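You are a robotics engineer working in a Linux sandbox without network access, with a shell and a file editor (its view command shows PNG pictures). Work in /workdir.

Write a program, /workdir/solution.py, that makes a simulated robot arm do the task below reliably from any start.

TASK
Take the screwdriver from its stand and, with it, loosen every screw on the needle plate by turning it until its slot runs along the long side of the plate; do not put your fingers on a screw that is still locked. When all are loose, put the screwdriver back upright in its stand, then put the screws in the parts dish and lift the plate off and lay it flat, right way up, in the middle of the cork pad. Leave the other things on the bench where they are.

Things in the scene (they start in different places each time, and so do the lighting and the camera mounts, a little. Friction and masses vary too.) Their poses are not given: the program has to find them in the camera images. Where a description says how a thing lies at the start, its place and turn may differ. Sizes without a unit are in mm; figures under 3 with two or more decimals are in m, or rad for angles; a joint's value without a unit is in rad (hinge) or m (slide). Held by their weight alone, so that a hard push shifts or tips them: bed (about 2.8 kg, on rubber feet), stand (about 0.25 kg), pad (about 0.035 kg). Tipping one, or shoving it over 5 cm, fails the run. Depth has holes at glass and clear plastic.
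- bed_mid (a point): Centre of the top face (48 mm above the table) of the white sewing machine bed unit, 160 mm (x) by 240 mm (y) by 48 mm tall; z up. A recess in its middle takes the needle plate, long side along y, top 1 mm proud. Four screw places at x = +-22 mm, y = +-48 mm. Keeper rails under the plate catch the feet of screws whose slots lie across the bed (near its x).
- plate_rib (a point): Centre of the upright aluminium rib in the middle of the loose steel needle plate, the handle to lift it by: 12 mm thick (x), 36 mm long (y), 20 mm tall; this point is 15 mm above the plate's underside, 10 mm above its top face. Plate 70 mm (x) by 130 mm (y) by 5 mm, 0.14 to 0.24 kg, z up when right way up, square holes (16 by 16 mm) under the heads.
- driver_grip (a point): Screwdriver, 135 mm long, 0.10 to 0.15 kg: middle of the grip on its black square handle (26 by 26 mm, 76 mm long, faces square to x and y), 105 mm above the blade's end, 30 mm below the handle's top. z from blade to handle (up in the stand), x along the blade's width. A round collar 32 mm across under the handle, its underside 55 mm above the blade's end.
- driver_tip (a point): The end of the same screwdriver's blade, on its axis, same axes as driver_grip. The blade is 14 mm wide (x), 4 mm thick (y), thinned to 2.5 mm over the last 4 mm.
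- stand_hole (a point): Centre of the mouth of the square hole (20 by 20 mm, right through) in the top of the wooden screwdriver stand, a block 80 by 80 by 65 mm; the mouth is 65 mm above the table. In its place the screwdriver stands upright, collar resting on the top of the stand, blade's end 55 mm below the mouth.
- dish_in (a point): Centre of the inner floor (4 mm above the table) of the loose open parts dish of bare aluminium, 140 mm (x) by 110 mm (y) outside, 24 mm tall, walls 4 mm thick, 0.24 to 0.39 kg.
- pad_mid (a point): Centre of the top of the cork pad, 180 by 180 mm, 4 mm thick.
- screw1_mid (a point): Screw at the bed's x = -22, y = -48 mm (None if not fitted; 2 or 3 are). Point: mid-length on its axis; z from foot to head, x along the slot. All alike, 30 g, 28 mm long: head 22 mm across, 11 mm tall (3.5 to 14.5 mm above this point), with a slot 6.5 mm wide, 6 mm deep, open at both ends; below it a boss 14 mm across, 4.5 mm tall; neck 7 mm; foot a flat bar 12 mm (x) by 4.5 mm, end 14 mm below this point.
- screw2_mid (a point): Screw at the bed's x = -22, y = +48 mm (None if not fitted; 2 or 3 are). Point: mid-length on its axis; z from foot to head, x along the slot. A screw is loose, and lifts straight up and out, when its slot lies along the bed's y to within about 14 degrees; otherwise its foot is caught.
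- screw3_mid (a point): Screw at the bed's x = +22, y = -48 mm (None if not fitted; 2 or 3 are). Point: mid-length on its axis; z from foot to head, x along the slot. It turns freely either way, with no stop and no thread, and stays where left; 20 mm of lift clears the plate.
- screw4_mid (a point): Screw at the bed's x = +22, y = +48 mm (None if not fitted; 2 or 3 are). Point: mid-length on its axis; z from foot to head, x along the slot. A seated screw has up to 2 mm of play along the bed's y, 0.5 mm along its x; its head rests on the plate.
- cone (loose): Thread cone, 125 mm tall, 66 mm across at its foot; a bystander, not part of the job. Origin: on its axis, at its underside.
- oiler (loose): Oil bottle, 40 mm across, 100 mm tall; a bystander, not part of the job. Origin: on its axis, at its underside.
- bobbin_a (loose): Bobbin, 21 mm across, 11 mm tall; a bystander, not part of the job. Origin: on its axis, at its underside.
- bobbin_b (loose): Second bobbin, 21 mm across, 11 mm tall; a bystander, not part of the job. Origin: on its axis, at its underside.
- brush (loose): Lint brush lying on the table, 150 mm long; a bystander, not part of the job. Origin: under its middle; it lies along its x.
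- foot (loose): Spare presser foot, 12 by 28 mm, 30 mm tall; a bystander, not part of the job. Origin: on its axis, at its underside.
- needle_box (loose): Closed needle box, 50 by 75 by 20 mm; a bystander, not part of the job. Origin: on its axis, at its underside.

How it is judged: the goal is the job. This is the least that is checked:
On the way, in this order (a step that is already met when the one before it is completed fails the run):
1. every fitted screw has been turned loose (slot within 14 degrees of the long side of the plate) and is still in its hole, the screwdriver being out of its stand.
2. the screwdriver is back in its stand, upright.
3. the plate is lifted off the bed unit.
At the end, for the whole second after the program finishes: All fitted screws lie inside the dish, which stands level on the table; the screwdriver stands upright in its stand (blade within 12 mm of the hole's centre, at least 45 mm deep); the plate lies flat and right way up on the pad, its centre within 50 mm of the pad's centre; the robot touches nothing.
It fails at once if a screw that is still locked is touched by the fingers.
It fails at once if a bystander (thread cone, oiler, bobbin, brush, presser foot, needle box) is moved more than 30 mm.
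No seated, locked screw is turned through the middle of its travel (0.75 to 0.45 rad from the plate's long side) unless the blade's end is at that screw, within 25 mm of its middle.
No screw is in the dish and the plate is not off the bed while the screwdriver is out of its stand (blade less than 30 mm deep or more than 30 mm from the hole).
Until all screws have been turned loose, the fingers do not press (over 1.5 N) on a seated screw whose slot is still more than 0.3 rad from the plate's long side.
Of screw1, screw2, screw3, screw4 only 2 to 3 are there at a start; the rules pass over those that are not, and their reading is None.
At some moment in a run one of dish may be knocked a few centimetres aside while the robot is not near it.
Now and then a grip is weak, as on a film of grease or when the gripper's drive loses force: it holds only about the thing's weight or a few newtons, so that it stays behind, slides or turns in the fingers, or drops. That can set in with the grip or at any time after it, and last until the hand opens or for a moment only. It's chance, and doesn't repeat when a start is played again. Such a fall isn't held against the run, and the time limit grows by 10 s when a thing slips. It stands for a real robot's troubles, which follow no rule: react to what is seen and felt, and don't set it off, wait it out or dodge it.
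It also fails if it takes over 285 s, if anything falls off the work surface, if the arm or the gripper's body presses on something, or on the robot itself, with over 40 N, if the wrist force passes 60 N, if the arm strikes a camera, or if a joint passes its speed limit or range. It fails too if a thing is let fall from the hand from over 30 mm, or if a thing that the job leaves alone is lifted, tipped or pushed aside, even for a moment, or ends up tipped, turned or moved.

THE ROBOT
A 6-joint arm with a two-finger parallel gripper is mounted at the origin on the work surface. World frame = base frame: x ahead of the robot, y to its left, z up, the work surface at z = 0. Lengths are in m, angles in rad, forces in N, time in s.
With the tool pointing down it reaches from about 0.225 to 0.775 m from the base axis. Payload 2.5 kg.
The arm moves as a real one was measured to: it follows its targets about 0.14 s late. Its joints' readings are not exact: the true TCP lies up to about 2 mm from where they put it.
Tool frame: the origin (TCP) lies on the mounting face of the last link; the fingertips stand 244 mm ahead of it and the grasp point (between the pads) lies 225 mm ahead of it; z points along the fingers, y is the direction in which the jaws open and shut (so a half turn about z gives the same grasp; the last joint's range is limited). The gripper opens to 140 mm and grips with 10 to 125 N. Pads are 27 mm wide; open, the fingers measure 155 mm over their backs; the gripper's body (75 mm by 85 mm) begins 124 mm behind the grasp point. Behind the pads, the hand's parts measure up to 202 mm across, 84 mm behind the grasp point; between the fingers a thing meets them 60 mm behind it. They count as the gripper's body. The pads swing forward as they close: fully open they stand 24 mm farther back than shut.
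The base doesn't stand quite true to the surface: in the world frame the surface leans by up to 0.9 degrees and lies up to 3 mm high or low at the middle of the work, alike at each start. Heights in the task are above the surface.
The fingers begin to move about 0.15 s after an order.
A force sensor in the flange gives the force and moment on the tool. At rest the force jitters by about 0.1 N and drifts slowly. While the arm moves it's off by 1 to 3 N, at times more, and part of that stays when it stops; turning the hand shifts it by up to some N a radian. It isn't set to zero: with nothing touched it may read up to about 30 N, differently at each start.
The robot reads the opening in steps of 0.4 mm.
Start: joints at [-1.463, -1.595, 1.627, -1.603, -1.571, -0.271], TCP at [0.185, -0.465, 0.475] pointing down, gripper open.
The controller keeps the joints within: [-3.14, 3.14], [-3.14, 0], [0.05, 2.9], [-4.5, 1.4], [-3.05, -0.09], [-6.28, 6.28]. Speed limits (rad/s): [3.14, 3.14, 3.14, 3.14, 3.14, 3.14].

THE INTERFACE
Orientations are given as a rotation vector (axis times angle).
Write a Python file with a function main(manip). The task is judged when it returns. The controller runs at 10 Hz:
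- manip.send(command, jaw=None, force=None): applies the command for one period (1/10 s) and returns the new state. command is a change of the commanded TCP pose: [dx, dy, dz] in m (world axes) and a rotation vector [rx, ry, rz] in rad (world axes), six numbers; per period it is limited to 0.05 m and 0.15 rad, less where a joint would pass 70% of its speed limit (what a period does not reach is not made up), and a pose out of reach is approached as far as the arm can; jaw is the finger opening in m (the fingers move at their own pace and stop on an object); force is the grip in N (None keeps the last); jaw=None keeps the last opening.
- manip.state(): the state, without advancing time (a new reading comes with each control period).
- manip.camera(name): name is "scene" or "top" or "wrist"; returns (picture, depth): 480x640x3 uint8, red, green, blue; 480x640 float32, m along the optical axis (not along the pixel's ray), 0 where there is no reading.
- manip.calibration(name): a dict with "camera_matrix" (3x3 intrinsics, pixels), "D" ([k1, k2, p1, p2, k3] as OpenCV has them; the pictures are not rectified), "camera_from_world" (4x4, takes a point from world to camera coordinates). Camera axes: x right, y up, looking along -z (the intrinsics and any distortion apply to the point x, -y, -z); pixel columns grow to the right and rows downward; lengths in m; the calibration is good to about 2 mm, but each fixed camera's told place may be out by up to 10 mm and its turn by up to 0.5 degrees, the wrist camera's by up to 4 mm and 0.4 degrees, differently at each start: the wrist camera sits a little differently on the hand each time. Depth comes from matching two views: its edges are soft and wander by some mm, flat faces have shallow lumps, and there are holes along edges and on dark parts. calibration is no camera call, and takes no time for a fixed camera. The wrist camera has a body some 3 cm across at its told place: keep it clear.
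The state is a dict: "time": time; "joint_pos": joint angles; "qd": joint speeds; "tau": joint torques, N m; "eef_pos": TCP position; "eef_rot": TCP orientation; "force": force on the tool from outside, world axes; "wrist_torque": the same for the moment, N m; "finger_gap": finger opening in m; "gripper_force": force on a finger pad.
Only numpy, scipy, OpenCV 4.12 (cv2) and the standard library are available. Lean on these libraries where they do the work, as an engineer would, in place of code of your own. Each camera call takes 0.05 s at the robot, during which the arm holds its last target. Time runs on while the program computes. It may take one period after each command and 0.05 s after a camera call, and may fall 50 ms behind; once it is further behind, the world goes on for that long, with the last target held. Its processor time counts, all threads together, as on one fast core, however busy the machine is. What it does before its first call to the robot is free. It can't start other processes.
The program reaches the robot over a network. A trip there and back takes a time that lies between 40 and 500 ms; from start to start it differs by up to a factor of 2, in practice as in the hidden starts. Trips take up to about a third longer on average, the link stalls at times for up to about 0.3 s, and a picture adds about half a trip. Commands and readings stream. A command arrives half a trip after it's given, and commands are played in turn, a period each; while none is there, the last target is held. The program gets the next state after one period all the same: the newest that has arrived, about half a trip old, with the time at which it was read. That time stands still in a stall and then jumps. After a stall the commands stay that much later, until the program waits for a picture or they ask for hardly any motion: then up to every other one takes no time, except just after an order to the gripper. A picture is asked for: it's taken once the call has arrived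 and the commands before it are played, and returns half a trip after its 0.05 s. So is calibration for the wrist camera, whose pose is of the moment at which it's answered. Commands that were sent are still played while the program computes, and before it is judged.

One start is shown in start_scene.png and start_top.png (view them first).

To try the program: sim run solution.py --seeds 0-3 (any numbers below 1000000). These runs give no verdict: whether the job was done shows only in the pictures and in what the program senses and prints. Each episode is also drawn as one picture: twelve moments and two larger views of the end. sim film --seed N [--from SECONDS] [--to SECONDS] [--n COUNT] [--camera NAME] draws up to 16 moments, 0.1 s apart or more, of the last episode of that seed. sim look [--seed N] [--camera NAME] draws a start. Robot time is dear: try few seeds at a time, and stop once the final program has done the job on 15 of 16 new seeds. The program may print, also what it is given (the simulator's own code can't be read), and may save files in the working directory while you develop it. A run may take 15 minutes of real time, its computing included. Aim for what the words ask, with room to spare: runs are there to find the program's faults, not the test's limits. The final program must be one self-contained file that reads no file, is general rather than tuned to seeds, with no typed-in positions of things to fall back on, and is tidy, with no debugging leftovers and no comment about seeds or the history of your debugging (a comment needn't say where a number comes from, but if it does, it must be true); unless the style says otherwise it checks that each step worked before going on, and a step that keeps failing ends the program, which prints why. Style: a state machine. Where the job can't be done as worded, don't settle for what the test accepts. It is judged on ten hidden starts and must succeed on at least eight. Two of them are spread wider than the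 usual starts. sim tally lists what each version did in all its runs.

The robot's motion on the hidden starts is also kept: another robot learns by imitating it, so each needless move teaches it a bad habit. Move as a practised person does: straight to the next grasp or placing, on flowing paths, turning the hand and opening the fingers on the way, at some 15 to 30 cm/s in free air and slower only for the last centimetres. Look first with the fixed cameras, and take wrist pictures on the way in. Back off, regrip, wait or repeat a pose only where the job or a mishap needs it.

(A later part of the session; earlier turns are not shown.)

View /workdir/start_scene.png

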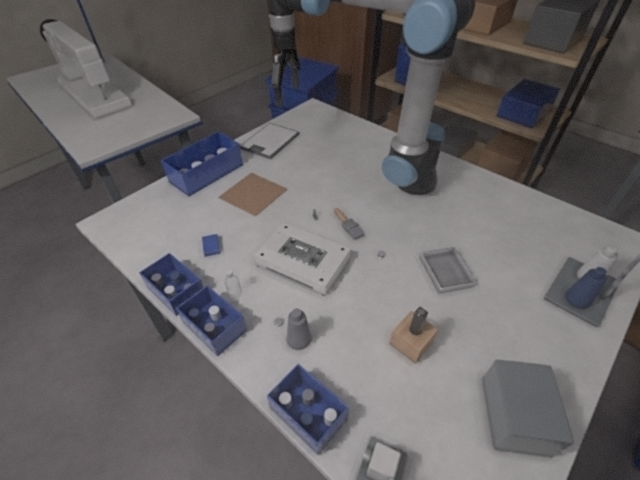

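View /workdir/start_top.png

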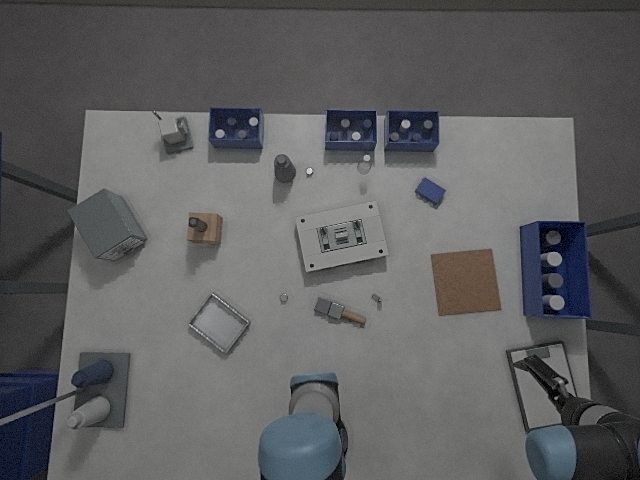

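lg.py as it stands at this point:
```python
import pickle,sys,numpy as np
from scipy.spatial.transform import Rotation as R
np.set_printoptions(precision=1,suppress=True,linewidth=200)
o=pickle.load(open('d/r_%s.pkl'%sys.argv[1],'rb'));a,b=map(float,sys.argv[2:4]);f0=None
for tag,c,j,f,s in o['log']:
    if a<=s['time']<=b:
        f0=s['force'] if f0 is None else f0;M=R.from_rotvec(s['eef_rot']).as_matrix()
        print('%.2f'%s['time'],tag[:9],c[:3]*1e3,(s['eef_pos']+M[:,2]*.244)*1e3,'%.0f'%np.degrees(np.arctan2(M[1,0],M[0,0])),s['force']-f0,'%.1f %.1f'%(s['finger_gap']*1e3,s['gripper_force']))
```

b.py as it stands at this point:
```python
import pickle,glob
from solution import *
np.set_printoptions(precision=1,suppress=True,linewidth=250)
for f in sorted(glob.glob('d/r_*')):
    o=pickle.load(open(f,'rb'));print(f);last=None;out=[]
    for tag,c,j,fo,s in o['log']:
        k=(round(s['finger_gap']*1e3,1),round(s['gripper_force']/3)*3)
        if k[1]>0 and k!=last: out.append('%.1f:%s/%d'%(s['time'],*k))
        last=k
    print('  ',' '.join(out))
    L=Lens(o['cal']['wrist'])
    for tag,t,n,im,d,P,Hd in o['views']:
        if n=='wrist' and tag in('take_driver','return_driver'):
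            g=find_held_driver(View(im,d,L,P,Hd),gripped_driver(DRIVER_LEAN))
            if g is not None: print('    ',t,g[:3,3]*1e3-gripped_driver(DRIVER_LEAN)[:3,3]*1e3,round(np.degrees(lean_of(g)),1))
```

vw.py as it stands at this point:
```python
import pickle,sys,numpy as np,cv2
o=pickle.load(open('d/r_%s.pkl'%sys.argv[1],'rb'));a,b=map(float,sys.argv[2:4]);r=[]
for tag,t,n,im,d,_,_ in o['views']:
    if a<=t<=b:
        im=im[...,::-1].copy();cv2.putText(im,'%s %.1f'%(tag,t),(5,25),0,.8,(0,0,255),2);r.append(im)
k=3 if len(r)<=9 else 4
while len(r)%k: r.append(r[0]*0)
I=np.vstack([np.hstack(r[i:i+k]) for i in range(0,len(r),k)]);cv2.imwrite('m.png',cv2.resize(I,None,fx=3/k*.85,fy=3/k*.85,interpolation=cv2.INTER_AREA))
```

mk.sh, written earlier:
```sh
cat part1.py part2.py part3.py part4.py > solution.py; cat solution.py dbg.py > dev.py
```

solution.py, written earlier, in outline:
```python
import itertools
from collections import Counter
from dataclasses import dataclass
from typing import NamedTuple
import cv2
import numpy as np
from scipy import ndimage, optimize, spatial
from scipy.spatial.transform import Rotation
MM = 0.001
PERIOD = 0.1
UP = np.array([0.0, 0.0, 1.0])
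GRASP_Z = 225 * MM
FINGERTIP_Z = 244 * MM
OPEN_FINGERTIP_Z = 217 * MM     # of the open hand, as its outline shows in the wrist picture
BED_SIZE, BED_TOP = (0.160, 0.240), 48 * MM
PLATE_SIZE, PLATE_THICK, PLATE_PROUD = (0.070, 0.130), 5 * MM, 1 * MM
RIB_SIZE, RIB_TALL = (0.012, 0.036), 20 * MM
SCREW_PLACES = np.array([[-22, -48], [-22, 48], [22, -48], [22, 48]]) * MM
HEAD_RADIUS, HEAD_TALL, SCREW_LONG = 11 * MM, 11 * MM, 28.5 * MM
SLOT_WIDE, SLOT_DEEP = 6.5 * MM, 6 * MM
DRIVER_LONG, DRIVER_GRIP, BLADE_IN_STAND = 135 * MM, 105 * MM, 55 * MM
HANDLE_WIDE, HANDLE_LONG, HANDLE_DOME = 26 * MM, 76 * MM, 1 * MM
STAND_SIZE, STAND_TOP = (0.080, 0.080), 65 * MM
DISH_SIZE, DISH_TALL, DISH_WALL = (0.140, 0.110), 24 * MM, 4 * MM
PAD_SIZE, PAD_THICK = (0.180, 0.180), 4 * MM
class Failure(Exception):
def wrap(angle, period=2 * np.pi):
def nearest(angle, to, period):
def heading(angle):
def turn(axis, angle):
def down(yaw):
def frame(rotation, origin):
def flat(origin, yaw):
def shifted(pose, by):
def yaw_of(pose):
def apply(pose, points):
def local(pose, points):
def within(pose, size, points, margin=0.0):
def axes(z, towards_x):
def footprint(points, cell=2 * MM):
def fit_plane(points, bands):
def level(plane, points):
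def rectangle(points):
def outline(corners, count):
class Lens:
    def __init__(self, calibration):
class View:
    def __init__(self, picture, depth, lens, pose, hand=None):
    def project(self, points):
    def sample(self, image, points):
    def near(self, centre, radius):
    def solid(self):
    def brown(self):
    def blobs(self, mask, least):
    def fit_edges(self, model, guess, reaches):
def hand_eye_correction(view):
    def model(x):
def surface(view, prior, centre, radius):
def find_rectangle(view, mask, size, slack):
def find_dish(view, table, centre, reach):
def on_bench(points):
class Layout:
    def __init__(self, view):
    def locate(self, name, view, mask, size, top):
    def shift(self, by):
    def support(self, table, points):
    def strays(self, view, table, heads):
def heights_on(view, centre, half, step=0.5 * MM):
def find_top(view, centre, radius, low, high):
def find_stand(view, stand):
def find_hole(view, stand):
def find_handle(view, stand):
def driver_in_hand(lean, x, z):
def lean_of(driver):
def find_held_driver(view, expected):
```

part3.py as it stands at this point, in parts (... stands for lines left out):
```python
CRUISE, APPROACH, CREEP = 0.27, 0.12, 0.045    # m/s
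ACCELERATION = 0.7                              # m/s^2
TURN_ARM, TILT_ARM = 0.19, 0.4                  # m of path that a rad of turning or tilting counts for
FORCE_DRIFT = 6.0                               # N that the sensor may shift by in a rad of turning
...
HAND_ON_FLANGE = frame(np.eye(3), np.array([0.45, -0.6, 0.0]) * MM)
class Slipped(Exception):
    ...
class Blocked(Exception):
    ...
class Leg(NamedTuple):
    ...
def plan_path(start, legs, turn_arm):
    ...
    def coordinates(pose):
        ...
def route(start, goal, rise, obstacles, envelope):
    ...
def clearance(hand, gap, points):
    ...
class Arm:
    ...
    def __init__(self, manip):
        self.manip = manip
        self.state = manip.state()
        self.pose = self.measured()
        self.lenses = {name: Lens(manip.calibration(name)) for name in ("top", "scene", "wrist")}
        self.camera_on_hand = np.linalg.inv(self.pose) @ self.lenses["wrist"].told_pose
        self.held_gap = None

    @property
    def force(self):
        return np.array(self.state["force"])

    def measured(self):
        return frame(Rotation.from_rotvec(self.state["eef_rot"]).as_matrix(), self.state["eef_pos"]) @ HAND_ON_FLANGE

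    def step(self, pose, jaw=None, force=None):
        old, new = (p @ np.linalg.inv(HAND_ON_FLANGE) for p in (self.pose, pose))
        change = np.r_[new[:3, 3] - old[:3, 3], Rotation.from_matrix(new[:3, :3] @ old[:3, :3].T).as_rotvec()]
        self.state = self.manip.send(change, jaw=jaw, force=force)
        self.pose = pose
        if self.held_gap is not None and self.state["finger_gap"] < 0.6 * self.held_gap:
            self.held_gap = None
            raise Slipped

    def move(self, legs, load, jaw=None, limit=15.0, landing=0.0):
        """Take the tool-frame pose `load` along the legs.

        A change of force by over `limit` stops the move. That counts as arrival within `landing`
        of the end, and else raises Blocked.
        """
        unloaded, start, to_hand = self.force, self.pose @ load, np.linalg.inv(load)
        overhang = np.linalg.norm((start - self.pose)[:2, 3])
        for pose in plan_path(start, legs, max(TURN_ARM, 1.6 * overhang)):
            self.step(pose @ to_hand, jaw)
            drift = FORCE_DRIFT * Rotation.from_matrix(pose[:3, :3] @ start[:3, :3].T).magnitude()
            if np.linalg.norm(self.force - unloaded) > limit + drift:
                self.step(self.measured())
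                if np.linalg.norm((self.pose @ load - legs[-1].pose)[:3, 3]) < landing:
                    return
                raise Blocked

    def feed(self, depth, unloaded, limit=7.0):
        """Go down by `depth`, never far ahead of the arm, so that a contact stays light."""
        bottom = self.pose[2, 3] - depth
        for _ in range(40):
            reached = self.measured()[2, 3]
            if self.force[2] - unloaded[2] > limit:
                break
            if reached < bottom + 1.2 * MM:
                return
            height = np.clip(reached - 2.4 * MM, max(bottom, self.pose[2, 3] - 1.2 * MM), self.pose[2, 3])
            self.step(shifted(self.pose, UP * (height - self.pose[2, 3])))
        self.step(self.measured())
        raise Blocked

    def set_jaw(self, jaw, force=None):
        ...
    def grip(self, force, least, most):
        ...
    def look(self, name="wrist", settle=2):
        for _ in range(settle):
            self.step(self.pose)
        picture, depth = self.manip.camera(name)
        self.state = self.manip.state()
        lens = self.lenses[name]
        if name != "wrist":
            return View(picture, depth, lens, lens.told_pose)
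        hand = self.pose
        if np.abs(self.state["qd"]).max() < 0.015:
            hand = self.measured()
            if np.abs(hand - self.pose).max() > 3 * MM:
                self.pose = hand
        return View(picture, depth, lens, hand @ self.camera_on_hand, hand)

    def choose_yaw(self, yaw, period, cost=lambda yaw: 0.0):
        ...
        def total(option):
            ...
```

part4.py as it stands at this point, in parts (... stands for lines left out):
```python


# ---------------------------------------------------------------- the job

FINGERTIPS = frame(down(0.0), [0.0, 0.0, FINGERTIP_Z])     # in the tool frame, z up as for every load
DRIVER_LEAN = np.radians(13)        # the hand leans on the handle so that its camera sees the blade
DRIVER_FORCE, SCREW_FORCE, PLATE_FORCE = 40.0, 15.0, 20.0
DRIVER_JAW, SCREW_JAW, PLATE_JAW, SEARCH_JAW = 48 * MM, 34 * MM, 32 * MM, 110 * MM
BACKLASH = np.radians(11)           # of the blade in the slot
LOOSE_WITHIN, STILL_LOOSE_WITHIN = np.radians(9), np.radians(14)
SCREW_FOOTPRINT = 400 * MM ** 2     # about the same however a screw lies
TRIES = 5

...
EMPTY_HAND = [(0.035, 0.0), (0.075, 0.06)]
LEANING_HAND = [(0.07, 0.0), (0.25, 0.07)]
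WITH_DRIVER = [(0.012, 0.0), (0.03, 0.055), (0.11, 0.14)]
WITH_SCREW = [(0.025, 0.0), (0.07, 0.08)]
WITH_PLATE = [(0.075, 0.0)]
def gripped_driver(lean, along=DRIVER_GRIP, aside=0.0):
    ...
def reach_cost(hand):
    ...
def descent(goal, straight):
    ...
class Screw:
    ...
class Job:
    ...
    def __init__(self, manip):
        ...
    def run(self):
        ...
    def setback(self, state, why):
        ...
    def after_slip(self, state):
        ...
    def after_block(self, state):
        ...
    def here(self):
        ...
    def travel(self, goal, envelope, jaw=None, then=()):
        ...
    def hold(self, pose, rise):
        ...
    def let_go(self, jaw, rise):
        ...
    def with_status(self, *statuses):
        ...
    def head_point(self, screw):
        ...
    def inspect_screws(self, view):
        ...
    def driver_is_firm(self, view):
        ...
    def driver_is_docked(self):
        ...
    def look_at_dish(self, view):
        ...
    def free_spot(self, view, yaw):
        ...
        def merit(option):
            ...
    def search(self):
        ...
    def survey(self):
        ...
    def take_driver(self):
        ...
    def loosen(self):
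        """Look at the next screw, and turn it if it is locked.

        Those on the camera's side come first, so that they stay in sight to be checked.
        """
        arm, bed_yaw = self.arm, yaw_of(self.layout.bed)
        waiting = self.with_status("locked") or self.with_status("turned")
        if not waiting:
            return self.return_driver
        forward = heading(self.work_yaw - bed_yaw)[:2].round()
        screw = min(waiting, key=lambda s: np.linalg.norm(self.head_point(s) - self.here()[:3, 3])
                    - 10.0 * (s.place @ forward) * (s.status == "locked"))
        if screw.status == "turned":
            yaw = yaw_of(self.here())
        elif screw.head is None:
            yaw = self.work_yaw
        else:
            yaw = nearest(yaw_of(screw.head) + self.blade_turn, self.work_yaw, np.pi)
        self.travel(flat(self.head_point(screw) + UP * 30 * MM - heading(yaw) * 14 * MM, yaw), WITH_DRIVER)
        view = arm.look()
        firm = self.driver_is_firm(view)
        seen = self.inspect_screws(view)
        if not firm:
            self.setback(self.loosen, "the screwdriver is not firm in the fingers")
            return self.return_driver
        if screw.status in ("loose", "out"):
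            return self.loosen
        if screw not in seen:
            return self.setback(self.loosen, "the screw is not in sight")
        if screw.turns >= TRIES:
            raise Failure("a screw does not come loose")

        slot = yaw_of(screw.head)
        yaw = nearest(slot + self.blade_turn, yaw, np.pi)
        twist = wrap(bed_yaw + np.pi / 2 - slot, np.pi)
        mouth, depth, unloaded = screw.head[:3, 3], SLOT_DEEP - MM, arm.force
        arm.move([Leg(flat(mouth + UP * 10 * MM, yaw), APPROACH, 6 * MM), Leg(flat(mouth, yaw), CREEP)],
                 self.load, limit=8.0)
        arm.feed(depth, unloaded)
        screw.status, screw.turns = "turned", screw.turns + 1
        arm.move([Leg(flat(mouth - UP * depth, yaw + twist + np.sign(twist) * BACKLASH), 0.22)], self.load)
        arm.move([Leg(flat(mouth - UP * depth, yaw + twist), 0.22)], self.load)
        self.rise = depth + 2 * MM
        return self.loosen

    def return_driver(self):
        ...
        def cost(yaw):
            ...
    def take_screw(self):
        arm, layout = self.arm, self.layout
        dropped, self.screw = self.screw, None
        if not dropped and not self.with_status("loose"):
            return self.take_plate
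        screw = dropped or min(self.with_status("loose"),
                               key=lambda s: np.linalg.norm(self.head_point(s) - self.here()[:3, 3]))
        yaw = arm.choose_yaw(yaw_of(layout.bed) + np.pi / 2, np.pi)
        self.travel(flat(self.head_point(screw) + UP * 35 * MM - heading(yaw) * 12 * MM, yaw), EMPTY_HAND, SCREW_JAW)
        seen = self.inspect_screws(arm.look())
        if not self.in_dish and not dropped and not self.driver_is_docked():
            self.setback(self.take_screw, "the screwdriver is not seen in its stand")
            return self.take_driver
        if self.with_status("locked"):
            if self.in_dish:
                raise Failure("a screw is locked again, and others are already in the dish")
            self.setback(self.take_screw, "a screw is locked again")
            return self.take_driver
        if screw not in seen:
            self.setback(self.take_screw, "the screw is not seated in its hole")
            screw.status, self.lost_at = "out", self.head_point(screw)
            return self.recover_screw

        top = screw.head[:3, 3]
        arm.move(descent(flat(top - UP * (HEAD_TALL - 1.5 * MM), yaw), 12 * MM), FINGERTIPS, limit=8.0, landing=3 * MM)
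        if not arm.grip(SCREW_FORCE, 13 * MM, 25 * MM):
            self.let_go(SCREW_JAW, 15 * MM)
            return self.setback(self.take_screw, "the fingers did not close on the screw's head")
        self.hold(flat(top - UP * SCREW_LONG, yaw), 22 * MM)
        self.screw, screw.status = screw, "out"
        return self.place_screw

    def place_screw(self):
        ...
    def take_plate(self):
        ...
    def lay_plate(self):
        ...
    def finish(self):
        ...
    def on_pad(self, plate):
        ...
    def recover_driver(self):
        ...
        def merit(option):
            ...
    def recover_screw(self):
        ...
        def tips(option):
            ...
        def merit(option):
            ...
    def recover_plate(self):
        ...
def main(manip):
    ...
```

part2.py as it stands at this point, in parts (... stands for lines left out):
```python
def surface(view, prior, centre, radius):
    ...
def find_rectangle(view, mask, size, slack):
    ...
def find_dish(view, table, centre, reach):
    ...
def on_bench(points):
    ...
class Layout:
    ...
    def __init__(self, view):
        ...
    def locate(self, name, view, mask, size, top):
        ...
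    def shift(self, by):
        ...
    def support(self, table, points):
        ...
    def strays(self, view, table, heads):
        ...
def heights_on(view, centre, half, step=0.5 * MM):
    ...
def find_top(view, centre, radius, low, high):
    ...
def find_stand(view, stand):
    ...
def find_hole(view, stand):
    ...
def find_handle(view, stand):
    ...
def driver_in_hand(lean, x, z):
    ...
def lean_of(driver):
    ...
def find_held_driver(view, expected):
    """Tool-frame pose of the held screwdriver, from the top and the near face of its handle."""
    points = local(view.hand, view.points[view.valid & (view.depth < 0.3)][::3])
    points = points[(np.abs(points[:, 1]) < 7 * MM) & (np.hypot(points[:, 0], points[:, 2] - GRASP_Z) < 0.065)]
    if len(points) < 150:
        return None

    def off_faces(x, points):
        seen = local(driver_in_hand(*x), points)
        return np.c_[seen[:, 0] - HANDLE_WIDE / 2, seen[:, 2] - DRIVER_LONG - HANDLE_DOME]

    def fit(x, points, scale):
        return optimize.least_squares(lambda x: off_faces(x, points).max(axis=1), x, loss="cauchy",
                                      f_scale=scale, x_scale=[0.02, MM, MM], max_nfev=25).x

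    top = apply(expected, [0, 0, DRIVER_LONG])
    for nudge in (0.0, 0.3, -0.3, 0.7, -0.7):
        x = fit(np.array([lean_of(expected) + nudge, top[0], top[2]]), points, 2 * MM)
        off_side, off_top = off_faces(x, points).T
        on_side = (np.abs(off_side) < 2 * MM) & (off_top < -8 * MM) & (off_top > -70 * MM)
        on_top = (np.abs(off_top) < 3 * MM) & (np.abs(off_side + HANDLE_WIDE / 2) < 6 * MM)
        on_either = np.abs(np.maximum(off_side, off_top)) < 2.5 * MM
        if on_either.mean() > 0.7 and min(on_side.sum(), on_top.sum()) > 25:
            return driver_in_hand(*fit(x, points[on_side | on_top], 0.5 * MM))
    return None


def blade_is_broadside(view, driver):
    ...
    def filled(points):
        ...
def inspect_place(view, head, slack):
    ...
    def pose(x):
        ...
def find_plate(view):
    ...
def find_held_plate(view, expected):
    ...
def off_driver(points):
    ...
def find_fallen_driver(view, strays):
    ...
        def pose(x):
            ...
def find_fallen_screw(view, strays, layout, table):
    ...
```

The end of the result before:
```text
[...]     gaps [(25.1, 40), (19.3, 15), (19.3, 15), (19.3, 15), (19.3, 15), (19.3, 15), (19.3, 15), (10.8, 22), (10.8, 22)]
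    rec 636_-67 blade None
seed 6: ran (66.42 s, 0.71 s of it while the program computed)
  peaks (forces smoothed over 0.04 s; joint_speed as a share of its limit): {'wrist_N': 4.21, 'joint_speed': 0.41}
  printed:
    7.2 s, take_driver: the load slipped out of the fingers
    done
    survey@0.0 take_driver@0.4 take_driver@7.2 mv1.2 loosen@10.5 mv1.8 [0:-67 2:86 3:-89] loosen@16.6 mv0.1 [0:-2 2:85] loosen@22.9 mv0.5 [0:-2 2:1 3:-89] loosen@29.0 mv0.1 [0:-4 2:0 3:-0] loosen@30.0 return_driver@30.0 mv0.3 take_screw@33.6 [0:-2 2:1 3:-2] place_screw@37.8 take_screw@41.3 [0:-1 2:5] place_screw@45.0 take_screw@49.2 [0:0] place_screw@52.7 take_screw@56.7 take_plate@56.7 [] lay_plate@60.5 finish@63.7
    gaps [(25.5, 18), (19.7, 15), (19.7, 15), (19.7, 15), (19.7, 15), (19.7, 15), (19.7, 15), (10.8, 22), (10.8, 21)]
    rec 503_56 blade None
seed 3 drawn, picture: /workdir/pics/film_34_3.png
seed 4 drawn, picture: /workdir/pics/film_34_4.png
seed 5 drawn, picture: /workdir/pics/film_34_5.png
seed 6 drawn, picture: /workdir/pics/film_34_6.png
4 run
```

```bash
cd /workdir; python3 lg.py 536_-3 27.9 33.3; python3 lg.py 636_-67 32.8 34; cat > b.py <<'E'
import pickle,glob
from solution import *
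np.set_printoptions(precision=1,suppress=True,linewidth=250)
r=[]
for n in ['536_-3','636_-67']:
  o=pickle.load(open('d/r_%s.pkl'%n,'rb'));L=Lens(o['cal']['wrist']);Y=o['layout']
  for tag,t,n,im,d,P,Hd in o['views']:
    if n=='wrist' and tag in('take_screw',):
        v=View(im,d,L,P,Hd);top=surface(v,Y['table']+UP*BED_TOP,Y['bed'][:3,3],.1);out=[]
        for p in SCREW_PLACES:
            q=apply(Y['bed'],[*p,0]);b=level(top,q);q[2]=b+.012;k,h=inspect_place(v,q,.007)
            if h is not None: out+=[h[:3,3]*1e3,round((h[2,3]-b)*1e3,1)]
        print(t,out,((np.linalg.inv(Hd)@P)[:3,3]*1e3))
        r.append(cv2.resize(im[170:330,240:440,::-1],None,fx=3,fy=3))
cv2.imwrite('m.png',np.vstack([np.hstack(r[:3]),np.hstack(r[3:6])]))
E
python3 b.py
```

View /workdir/m.png

```text
27.96 take_scre [ 0.   0.  -6.5] [526.4  54.8  79.1] -102 [0. 0. 0.] 34.0 0.0
28.06 take_scre [ 0.  0. -4.] [525.8  52.5  68.8] -102 [-0.4  0.9 -1.7] 34.0 0.0
28.16 take_scre [ 0.   0.  -2.5] [525.6  51.8  61.1] -102 [-0.2  0.3 -1.5] 34.0 0.0
28.27 take_scre [0. 0. 0.] [525.5  51.6  55.8] -102 [ 0.8 -0.  -0.9] 34.0 0.0
28.37 take_scre [0. 0. 0.] [525.5  51.6  53. ] -102 [ 0.4 -0.5 -0.6] 34.0 0.0
28.46 take_scre [0. 0. 0.] [525.5  51.6  52.1] -102 [ 0.4 -0.4 -0.2] 23.9 0.0
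28.56 take_scre [0. 0. 0.] [526.   51.5  52.5] -102 [-2.4  0.2  9.9] 17.4 44.1
28.66 take_scre [0. 0. 0.] [526.   51.5  52.5] -102 [-4.9  0.4 20.8] 17.4 31.2
28.77 place_scr [0.  0.  3.2] [526.   51.5  52.7] -102 [-3.2  0.2 12.1] 18.9 8.6
28.86 place_scr [0.  0.  9.4] [526.   51.5  52.9] -102 [ 0.6 -0.1  2.9] 19.7 1.8
28.96 place_scr [  0.1   0.  -11.6] [525.4  51.6  55.1] -102 [-0.4  0.6 -1.4] 18.9 0.8
29.06 place_scr [0. 0. 0.] [526.   51.5  59.8] -102 [0.9 0.2 0.8] 13.9 0.0
29.16 place_scr [0. 0. 0.] [527.9  51.2  57.9] -102 [-1.5  1.  41.7] -0.4 21.2
29.26 place_scr [0. 0. 0.] [529.1  51.1  57.4] -102 [-7.1  0.8 54.4] 1.5 32.1
29.37 place_scr [0. 0. 0.] [529.2  51.1  57.3] -102 [-8.6  0.9 57.7] 1.5 33.2
29.46 take_scre [0.  0.  2.8] [529.3  51.1  57.3] -102 [-9.  1. 58.] 1.5 33.4
29.57 take_scre [0.  0.  8.3] [529.1  51.1  57.5] -102 [-6.6  0.7 48.9] 1.5 29.8
29.66 take_scre [ 0.   0.  10.8] [528.2  51.3  58.4] -102 [-4.3  1.  23. ] 3.1 12.9
29.76 take_scre [  0.4   0.  -16.3] [526.   51.5  61.9] -102 [ 0.2 -0.8 -1.7] 33.6 0.0
29.87 take_scre [0.  0.  2.9] [526.9  51.4  68.7] -102 [ 0.6 -0.1  2.4] 34.0 0.0
29.96 take_scre [0.  0.  8.6] [527.6  51.4  63.6] -102 [ 0.6 -0.2 -1.4] 34.0 0.0
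30.06 take_scre [ 0.  0. 11.] [527.6  51.3  62.1] -102 [ 0.4 -0.1 -1.8] 34.0 0.0
30.16 take_scre [0.7 0.  8.9] [527.9  51.3  67.6] -102 [-0.2  0.2 -1.3] 34.0 0.0
30.26 take_scre [6.5 0.2 4.1] [528.2  51.3  76.8] -102 [ 0.5  0.8 -1.3] 34.0 0.0
30.37 take_scre [10.9  0.4  0.8] [529.5  51.3  86.4] -102 [-0.2  1.3 -1.8] 34.0 0.0
30.46 take_scre [14.3  0.5  1.1] [533.8  51.5  91.5] -102 [-0.   0.4 -1.1] 34.0 0.0
30.56 take_scre [9.  0.3 0.7] [542.3  51.9  94.2] -102 [-0.4  0.2 -0.6] 34.0 0.0
30.67 take_scre [3.  0.1 0.2] [554.6  52.4  95.6] -102 [ 0.6  0.7 -0.8] 34.0 0.0
30.77 take_scre [0. 0. 0.] [563.7  52.9  96.3] -102 [ 0.7 -0.2  0. ] 34.0 0.0
30.86 take_scre [0. 0. 0.] [568.1  53.1  96.7] -102 [ 0.3  0.5 -0.6] 34.0 0.0
31.37 take_scre [-0.2 -1.2 -2.3] [570.3  53.2  96.8] -102 [-0.4 -0.1 -1.2] 34.0 0.0
31.48 take_scre [-0.7 -3.7 -7. ] [570.4  53.   96.5] -102 [-0.3  0.1 -0.9] 34.0 0.0
31.57 take_scre [ -1.   -5.  -11.3] [570.2  51.9  94.4] -102 [-0.2  0.2 -0.4] 34.0 0.0
31.68 take_scre [ -0.2  -0.9 -11.2] [569.7  48.7  88. ] -102 [-0.6  1.1  1.1] 34.0 0.0
31.77 take_scre [ 0.   0.  -6.2] [568.9  44.9  78.4] -102 [-0.3 -0.1 -0.8] 34.0 0.0
31.87 take_scre [ 0.   0.  -3.9] [568.4  43.2  68.9] -102 [ 0.4 -0.3 -1.4] 34.0 0.0
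31.98 take_scre [ 0.   0.  -2.4] [568.2  42.6  61. ] -102 [ 0.1 -0.3 -0.9] 34.0 0.0
32.07 take_scre [0. 0. 0.] [568.2  42.5  56.6] -102 [-0.3 -0.2 -0.9] 34.0 0.0
32.17 take_scre [0. 0. 0.] [568.1  42.4  53.7] -102 [-0.1  0.2 -1.2] 34.0 0.0
32.27 take_scre [0. 0. 0.] [568.2  42.4  52.7] -102 [-0.1 -0.2 -1.1] 22.0 0.0
32.37 take_scre [0. 0. 0.] [568.6  42.4  53. ] -102 [-1.2  0.5  5.9] 17.4 45.9
32.48 take_scre [0. 0. 0.] [568.6  42.4  53. ] -102 [-1.3  0.7  6.2] 17.4 46.0
32.57 place_scr [0.  0.  3.4] [568.6  42.4  53. ] -102 [-1.5  0.6  6.2] 17.4 46.0
32.67 place_scr [0.  0.  9.8] [568.5  42.4  53.3] -102 [ 0.4  0.3 -0.9] 17.4 43.1
32.77 place_scr [ 0.  0. 12.] [568.   42.5  56.3] -102 [ 0.2  0.4 -1.5] 17.4 43.0
32.88 place_scr [-0.   0.1 14. ] [568.1  42.4  64.2] -102 [-0.3 -0.2 -1.9] 17.4 43.0
32.97 place_scr [-1.1  5.   9.7] [568.2  42.4  74.4] -102 [-1.4 -0.6 -1.8] 17.4 43.0
33.08 place_scr [-2.5 11.   1.8] [568.2  43.3  88. ] -102 [-0.7 -0.7 -1. ] 17.4 43.1
33.17 place_scr [-3.6 15.8 -0.5] [567.4  47.2  97.1] -102 [ 0.9 -0.2 -0.7] 17.4 43.1
33.27 place_scr [-5.1 22.3 -1. ] [565.3  56.4 101.6] -102 [ 0.7 -2.3 -0.7] 17.4 43.1
32.88 take_scre [ 0.   0.  -6.5] [662.  -17.6  78.8] -97 [0. 0. 0.] 34.0 0.0
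32.98 take_scre [ 0.  0. -4.] [661.6 -19.6  68.7] -97 [0.3 0.4 0.7] 34.0 0.0
33.08 take_scre [ 0.   0.  -2.5] [661.5 -20.2  61.4] -97 [-0.  -0.1 -0.3] 34.0 0.0
33.17 take_scre [0. 0. 0.] [661.5 -20.3  56.9] -97 [0.7 0.2 0.3] 34.0 0.0
33.27 take_scre [0. 0. 0.] [661.4 -20.3  54.2] -97 [0.7 0.5 0.4] 34.0 0.0
33.38 take_scre [0. 0. 0.] [661.5 -20.3  53.4] -97 [-0.5  0.3  3. ] 20.1 9.1
33.48 take_scre [0. 0. 0.] [661.6 -20.4  53.5] -97 [-0.1  0.6  2.8] 19.3 14.9
33.58 take_scre [0. 0. 0.] [661.6 -20.4  53.5] -97 [-0.3  0.7  3. ] 19.3 14.9
33.67 place_scr [0.  0.  3.4] [661.6 -20.4  53.5] -97 [-0.5  0.6  2.7] 19.3 15.0
33.77 place_scr [ 0.  0. 10.] [661.5 -20.3  53.9] -97 [ 0.6 -0.  -0.5] 19.3 14.6
33.88 place_scr [ 0.   0.  12.2] [661.4 -20.3  57.6] -97 [ 0.2 -0.4 -1. ] 19.3 14.6
33.98 place_scr [ 0.   0.  14.7] [661.4 -20.3  66. ] -97 [ 0.1 -0.3 -0.1] 19.3 14.6
27.2583 [array([526.1,  51. ,  61.4]), np.float64(11.4), array([568.3,  40.9,  61.8]), np.float64(11.3)] [ 76.6 -16.1  15.8]
31.0667 [array([525.6,  50.7,  61.3]), np.float64(11.3), array([568.8,  41.8,  61.9]), np.float64(11.4)] [ 76.6 -16.1  15.8]
38.025 [array([525.3,  48.5,  61.8]), np.float64(11.5)] [ 76.6 -16.1  15.8]
32.2 [array([ 608.3, -110.7,   63.3]), np.float64(11.5), array([ 651.8, -115. ,   63.7]), np.float64(11.5), array([662.1, -20.8,  62.7]), np.float64(11.5)] [ 74.5 -17.8  17.3]
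39.7167 [array([ 608.3, -111.3,   63. ]), np.float64(11.5), array([ 652.1, -116.6,   63.4]), np.float64(11.5)] [ 74.5 -17.8  17.3]
47.3667 [array([ 608.2, -111.9,   62.9]), np.float64(11.5)] [ 74.5 -17.8  17.3]
```

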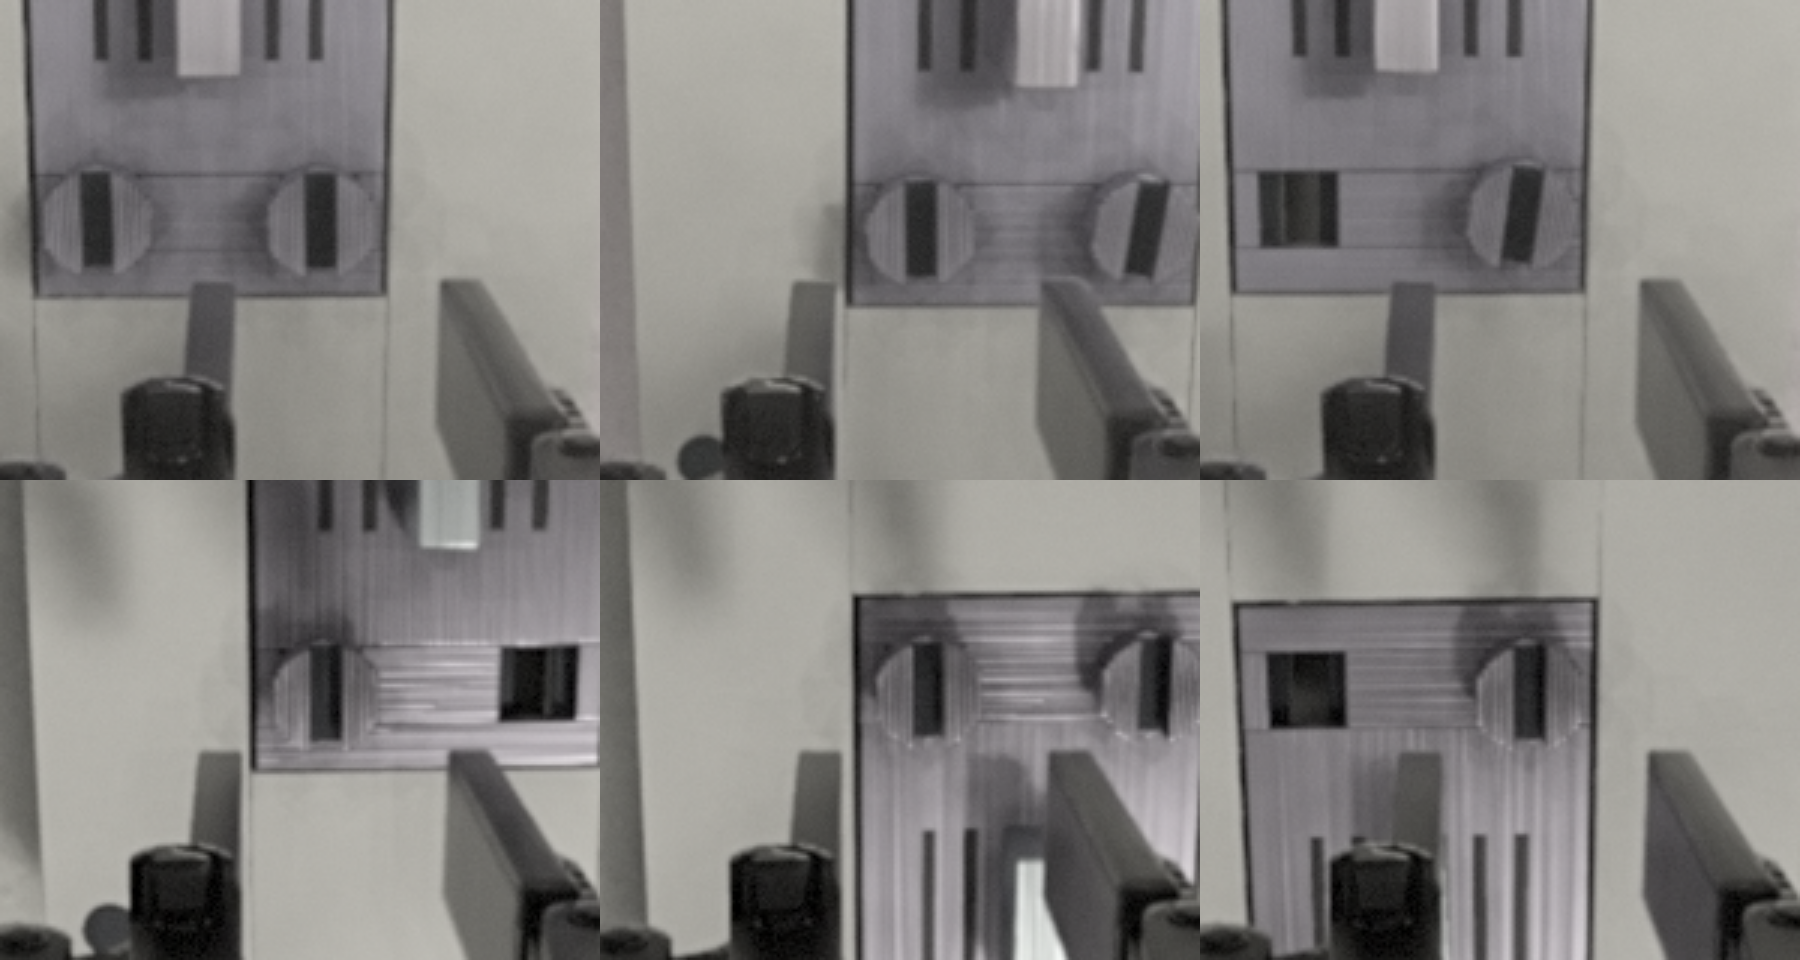

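```bash
cd /workdir; cat > rep.py <<'E'
def edit(f,*pairs):
    s=open(f).read()
    for a,b in zip(pairs[::2],pairs[1::2]):
        assert s.count(a)==1,(a,s.count(a));s=s.replace(a,b)
    open(f,'w').write(s)
E
python3 - <<'E'
from rep import edit
edit('part3.py','''        self.held_gap = None

    @property''','''        self.held_gap = None            # finger opening on the thing held
        self.free_force = self.force    # the sensor's reading when the hand last hovered

    @property''',
'''            self.held_gap = None
            raise Slipped
''','''            self.held_gap = None
            self.halt()
            raise Slipped

    def halt(self):
        """Take back the part of the command that the arm has not reached, unless that leads downwards."""
        pose = self.measured()
        if pose[2, 3] > self.pose[2, 3] - 2 * MM:
            self.step(shifted(pose, UP * max(self.pose[2, 3] - pose[2, 3], 0.0)))
''',
'''        unloaded, start, to_hand = self.force, self.pose @ load, np.linalg.inv(load)
''','''        start, to_hand = self.pose @ load, np.linalg.inv(load)
        usual = np.sort([self.force, self.free_force], axis=0)
''',
'''self.force - unloaded) > limit + drift:
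                self.step(self.measured())''','''self.force - np.clip(self.force, *usual)) > limit + drift:
                self.halt()''',
'''        self.step(self.measured())
        raise Blocked
''','''        self.halt()
        raise Blocked
''',
'depth, unloaded, limit','depth, limit','self.force[2] - unloaded[2]','self.force[2] - self.free_force[2]',
'''        self.state = self.manip.state()
        lens''','''        self.state = self.manip.state()
        self.free_force = self.force
        lens''')
edit('part4.py','mouth, depth, unloaded = screw.head[:3, 3], SLOT_DEEP - MM, arm.force','mouth, depth = screw.head[:3, 3], SLOT_DEEP - MM','feed(depth, unloaded)','feed(depth)',
'(HEAD_TALL - 1.5 * MM)','(HEAD_TALL - 0.3 * MM)','40.0, 15.0, 20.0','40.0, 12.0, 20.0')
E
cat > h.py <<'E'
def hook(R,J):
    # DROPS: list of (state tag, nth visit tick count, ticks open)
    send=R.send;st={'n':0,'open':0,'tag':None,'i':0}
    def s2(c,jaw=None,force=None):
        if st['open']:
            st['open']-=1
            if st['open']==0: jaw=0. if jaw is None else jaw
            return send(c,jaw,force)
        if st['i']<len(DROPS) and J and J[0].arm.held_gap is not None and R.tag==DROPS[st['i']][0]:
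            st['n']+=1
            if st['n']>=DROPS[st['i']][1]:
                st['n']=0;st['i']+=1;st['open']=3;print('induced drop at %.1f'%R.log[-1][4]['time']);return send(c,J[0].arm.held_gap+.006,force)
        return send(c,jaw,force)
    R.send=s2
E
cat > drop.sh <<'E'
sh mk.sh; (cat dev.py h.py; echo "DROPS=$2") > t.py; sim run t.py --seeds $1 | grep -v -e '^[0-9]* run' -e gaps
E
sh drop.sh 4 "[('loosen',8),('place_screw',9),('lay_plate',9)]"; sh drop.sh 10 "[('loosen',42),('place_screw',5),('lay_plate',6)]"
```

```text
seed 4: ran (81.49 s, 1.8 s of it while the program computed)
  peaks (forces smoothed over 0.04 s; joint_speed as a share of its limit): {'wrist_N': 8.41, 'joint_speed': 0.48}
  printed:
    induced drop at 8.1
    8.8 s, loosen: the load slipped out of the fingers
    induced drop at 52.5
    53.3 s, place_screw: the load slipped out of the fingers
    induced drop at 71.4
    72.2 s, lay_plate: the load slipped out of the fingers
    done
    survey@0.0 take_driver@0.5 mv1.9 loosen@7.4 recover_driver@8.8 return_driver@18.2 mv0.0 take_driver@22.2 mv2.1 loosen@28.8 mv0.2 [1:82] loosen@35.2 mv0.2 [1:-3 3:68] loosen@41.6 mv0.4 [1:-3 3:-2] loosen@42.6 return_driver@42.6 mv0.4 take_screw@46.8 [1:-4 3:-3] place_screw@51.7 recover_screw@53.3 [] place_screw@57.3 take_screw@60.3 [3:-2] place_screw@63.6 take_screw@67.0 take_plate@67.0 [] lay_plate@70.6 recover_plate@72.2 take_plate@73.3 lay_plate@76.0 finish@78.8
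    rec 536_-1 blade None
seed 4 drawn, picture: /workdir/pics/film_35_4.png
seed 10: ran (67.02 s, 0.82 s of it while the program computed)
  peaks (forces smoothed over 0.04 s; joint_speed as a share of its limit): {'wrist_N': 7.94, 'joint_speed': 0.41}
  printed:
    induced drop at 11.5
    induced drop at 33.4
    34.2 s, place_screw: the load slipped out of the fingers
    induced drop at 54.1
    54.8 s, lay_plate: the load slipped out of the fingers
    59.0 s, lay_plate: the load slipped out of the fingers
    done
    survey@0.0 take_driver@0.5 mv0.9 loosen@7.2 mv0.0 [2:-68] loosen@13.4 mv2.1 [2:-14 3:-63] loosen@19.7 mv0.2 [2:-15 3:-2] loosen@23.9 mv0.1 [2:0 3:-1] loosen@24.9 return_driver@24.9 mv0.1 take_screw@28.9 [2:-2 3:-0] place_screw@33.0 recover_screw@34.2 [3:-1] take_screw@35.5 [2:-2 3:-2] place_screw@38.2 take_screw@41.8 [2:-2] place_screw@45.4 take_screw@50.1 take_plate@50.1 [] lay_plate@53.6 recover_plate@54.8 take_plate@55.9 lay_plate@58.5 take_plate@59.0 lay_plate@61.2 finish@64.3
    rec 526_-98 blade None
seed 10 drawn, picture: /workdir/pics/film_36_10.png
```

```bash
cd /workdir; python3 vw.py 536_-1 9 23; cp m.png m1.png;  python3 vw.py 536_-1 53 82; sim film --seed 4 --from 8 --to 24 --n 16
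```

View /workdir/m1.png

View /workdir/m.png

```text
picture: /workdir/pics/part_1_4.png
```

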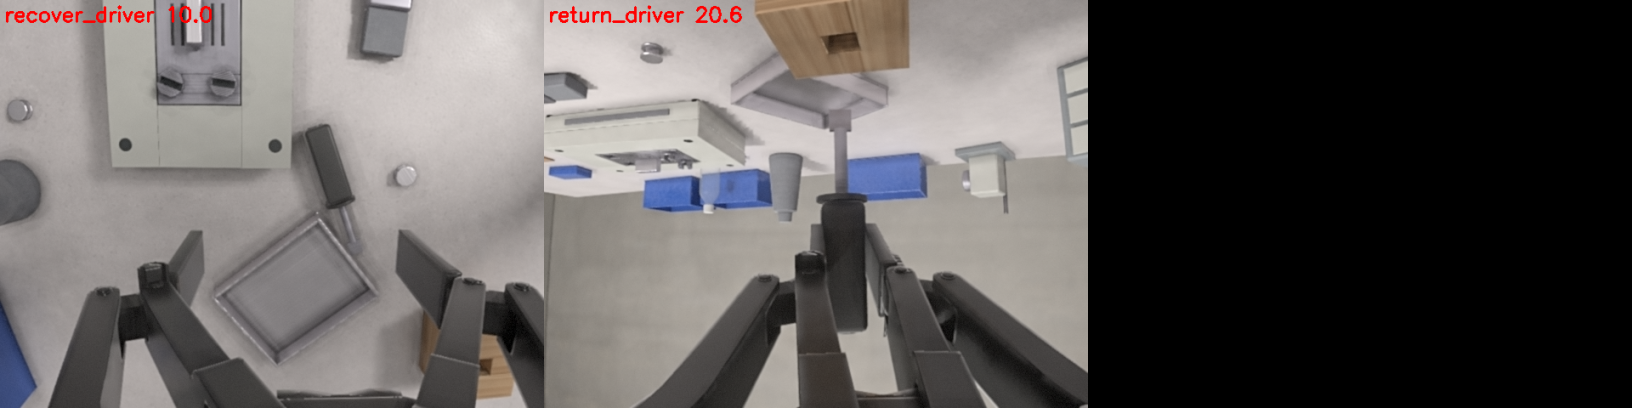

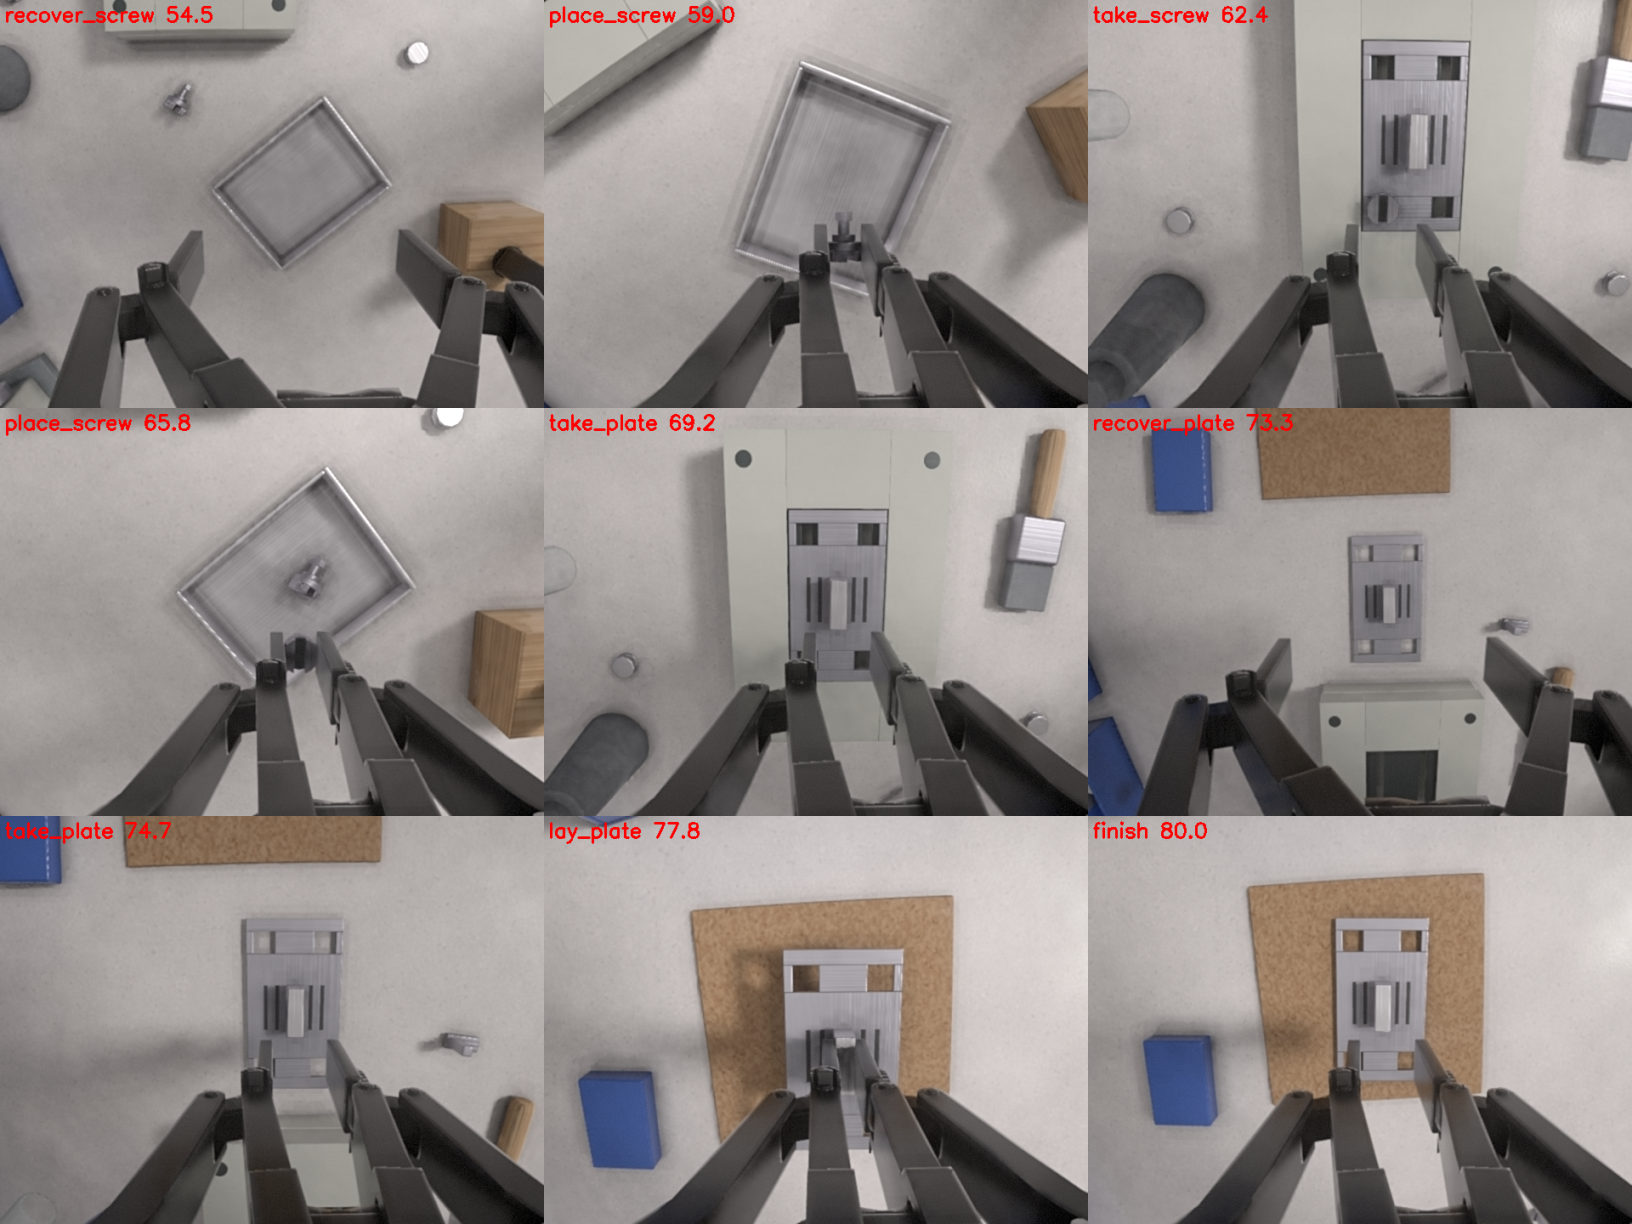

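```bash
cd /workdir; python3 - <<'E'
from rep import edit
s=open('part2.py').read()
a=s.index('    def fit(x, points, scale):');b=s.index('    for nudge in (0.0, 0.3')
s=s[:a]+'''    def fit(x, points, scale):
        def misses(x):
            slid = local(driver_in_hand(*x), top)[2] - DRIVER_LONG
            return np.r_[off_faces(x, points).max(axis=1), 0.05 * slid]     # settles it if the top is hidden

        return optimize.least_squares(misses, x, loss="cauchy", f_scale=scale, x_scale=[0.02, MM, MM], max_nfev=25).x

    top = apply(expected, [0, 0, DRIVER_LONG])
'''+s[b:]
s=s.replace("min(on_side.sum(), on_top.sum()) > 25","on_side.sum() > 25")
open('part2.py','w').write(s)
E
sh drop.sh 11 "[('loosen',14),('loosen',46),('return_driver',6)]"; sh drop.sh 12 "[('loosen',2),('loosen',11),('loosen',53)]"
```

```text
seed 11: ran (104.53 s, 2.12 s of it while the program computed)
  peaks (forces smoothed over 0.04 s; joint_speed as a share of its limit): {'wrist_N': 7.33, 'joint_speed': 0.48}
  printed:
    induced drop at 8.7
    9.1 s, loosen: the screwdriver is not firm in the fingers
    9.7 s, return_driver: the load slipped out of the fingers
    16.8 s, recover_driver: the load slipped out of the fingers
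    induced drop at 42.2
    54.1 s, loosen: the move was blocked
    66.0 s, loosen: the move was blocked
    97.6 s, loosen: the move was blocked
    stopped: a screw does not come loose
    survey@0.0 take_driver@0.6 mv0.6 loosen@7.4 mv8.0 [0:-90 2:90] return_driver@9.1 recover_driver@9.7 recover_driver@16.8 return_driver@27.1 mv4.2 take_driver@31.4 mv2.1 loosen@37.5 mv0.1 [0:-88 1:-74 2:-89] loosen@43.4 mv1.8 [0:90 1:-15] loosen@49.6 mv0.3 [0:-10 1:-15 2:-88] loosen@54.1 mv0.8 [0:-10 1:-21 2:-87] loosen@58.2 mv1.1 [0:-10 2:-87] loosen@62.4 mv0.7 [0:-10 1:-12 2:-89] loosen@66.0 mv1.0 [0:-8 2:-90] loosen@68.1 mv0.3 [0:-9 1:-11 2:90] loosen@72.2 mv0.2 [0:-9 1:-11 2:-90] loosen@78.5 mv0.1 [0:-9 1:-10 2:-10] loosen@82.9 mv0.5 [0:-9 2:-10] loosen@87.1 mv0.5 [0:-10 2:-11] loosen@91.0 mv0.0 [0:-10 2:-12] loosen@95.1 mv0.0 [0:-10 2:-12] loosen@97.6 mv0.1 [0:-11 2:-24] loosen@101.9 mv0.1 [0:-7 2:-11]
    rec 523_84 blade 0.0
seed 11 drawn, picture: /workdir/pics/film_37_11.png
seed 12: ran (96.0 s, 1.48 s of it while the program computed)
  peaks (forces smoothed over 0.04 s; joint_speed as a share of its limit): {'wrist_N': 6.51, 'joint_speed': 0.5}
  printed:
    induced drop at 7.5
    induced drop at 8.9
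    9.6 s, loosen: the load slipped out of the fingers
    induced drop at 35.0
    done
    survey@0.0 take_driver@0.5 mv1.0 loosen@7.4 recover_driver@9.6 return_driver@19.1 mv4.3 take_driver@23.3 mv2.3 loosen@29.6 mv0.6 [0:-85 2:73] loosen@36.1 mv3.3 [0:-84 2:14] loosen@42.3 mv0.1 [0:-0 1:85 2:14] loosen@48.0 mv0.4 [0:0 1:85 2:-3] loosen@54.1 mv0.1 [0:1 1:0 2:-3] loosen@55.1 return_driver@55.1 mv0.3 take_screw@58.6 [0:0 1:1 2:-4] place_screw@63.1 take_screw@67.1 [0:1 2:-2] place_screw@71.4 take_screw@75.9 [2:-4] place_screw@80.3 take_screw@85.5 take_plate@85.5 [] lay_plate@89.7 finish@93.2
    rec 459_-76 blade None
seed 12 drawn, picture: /workdir/pics/film_38_12.png
```

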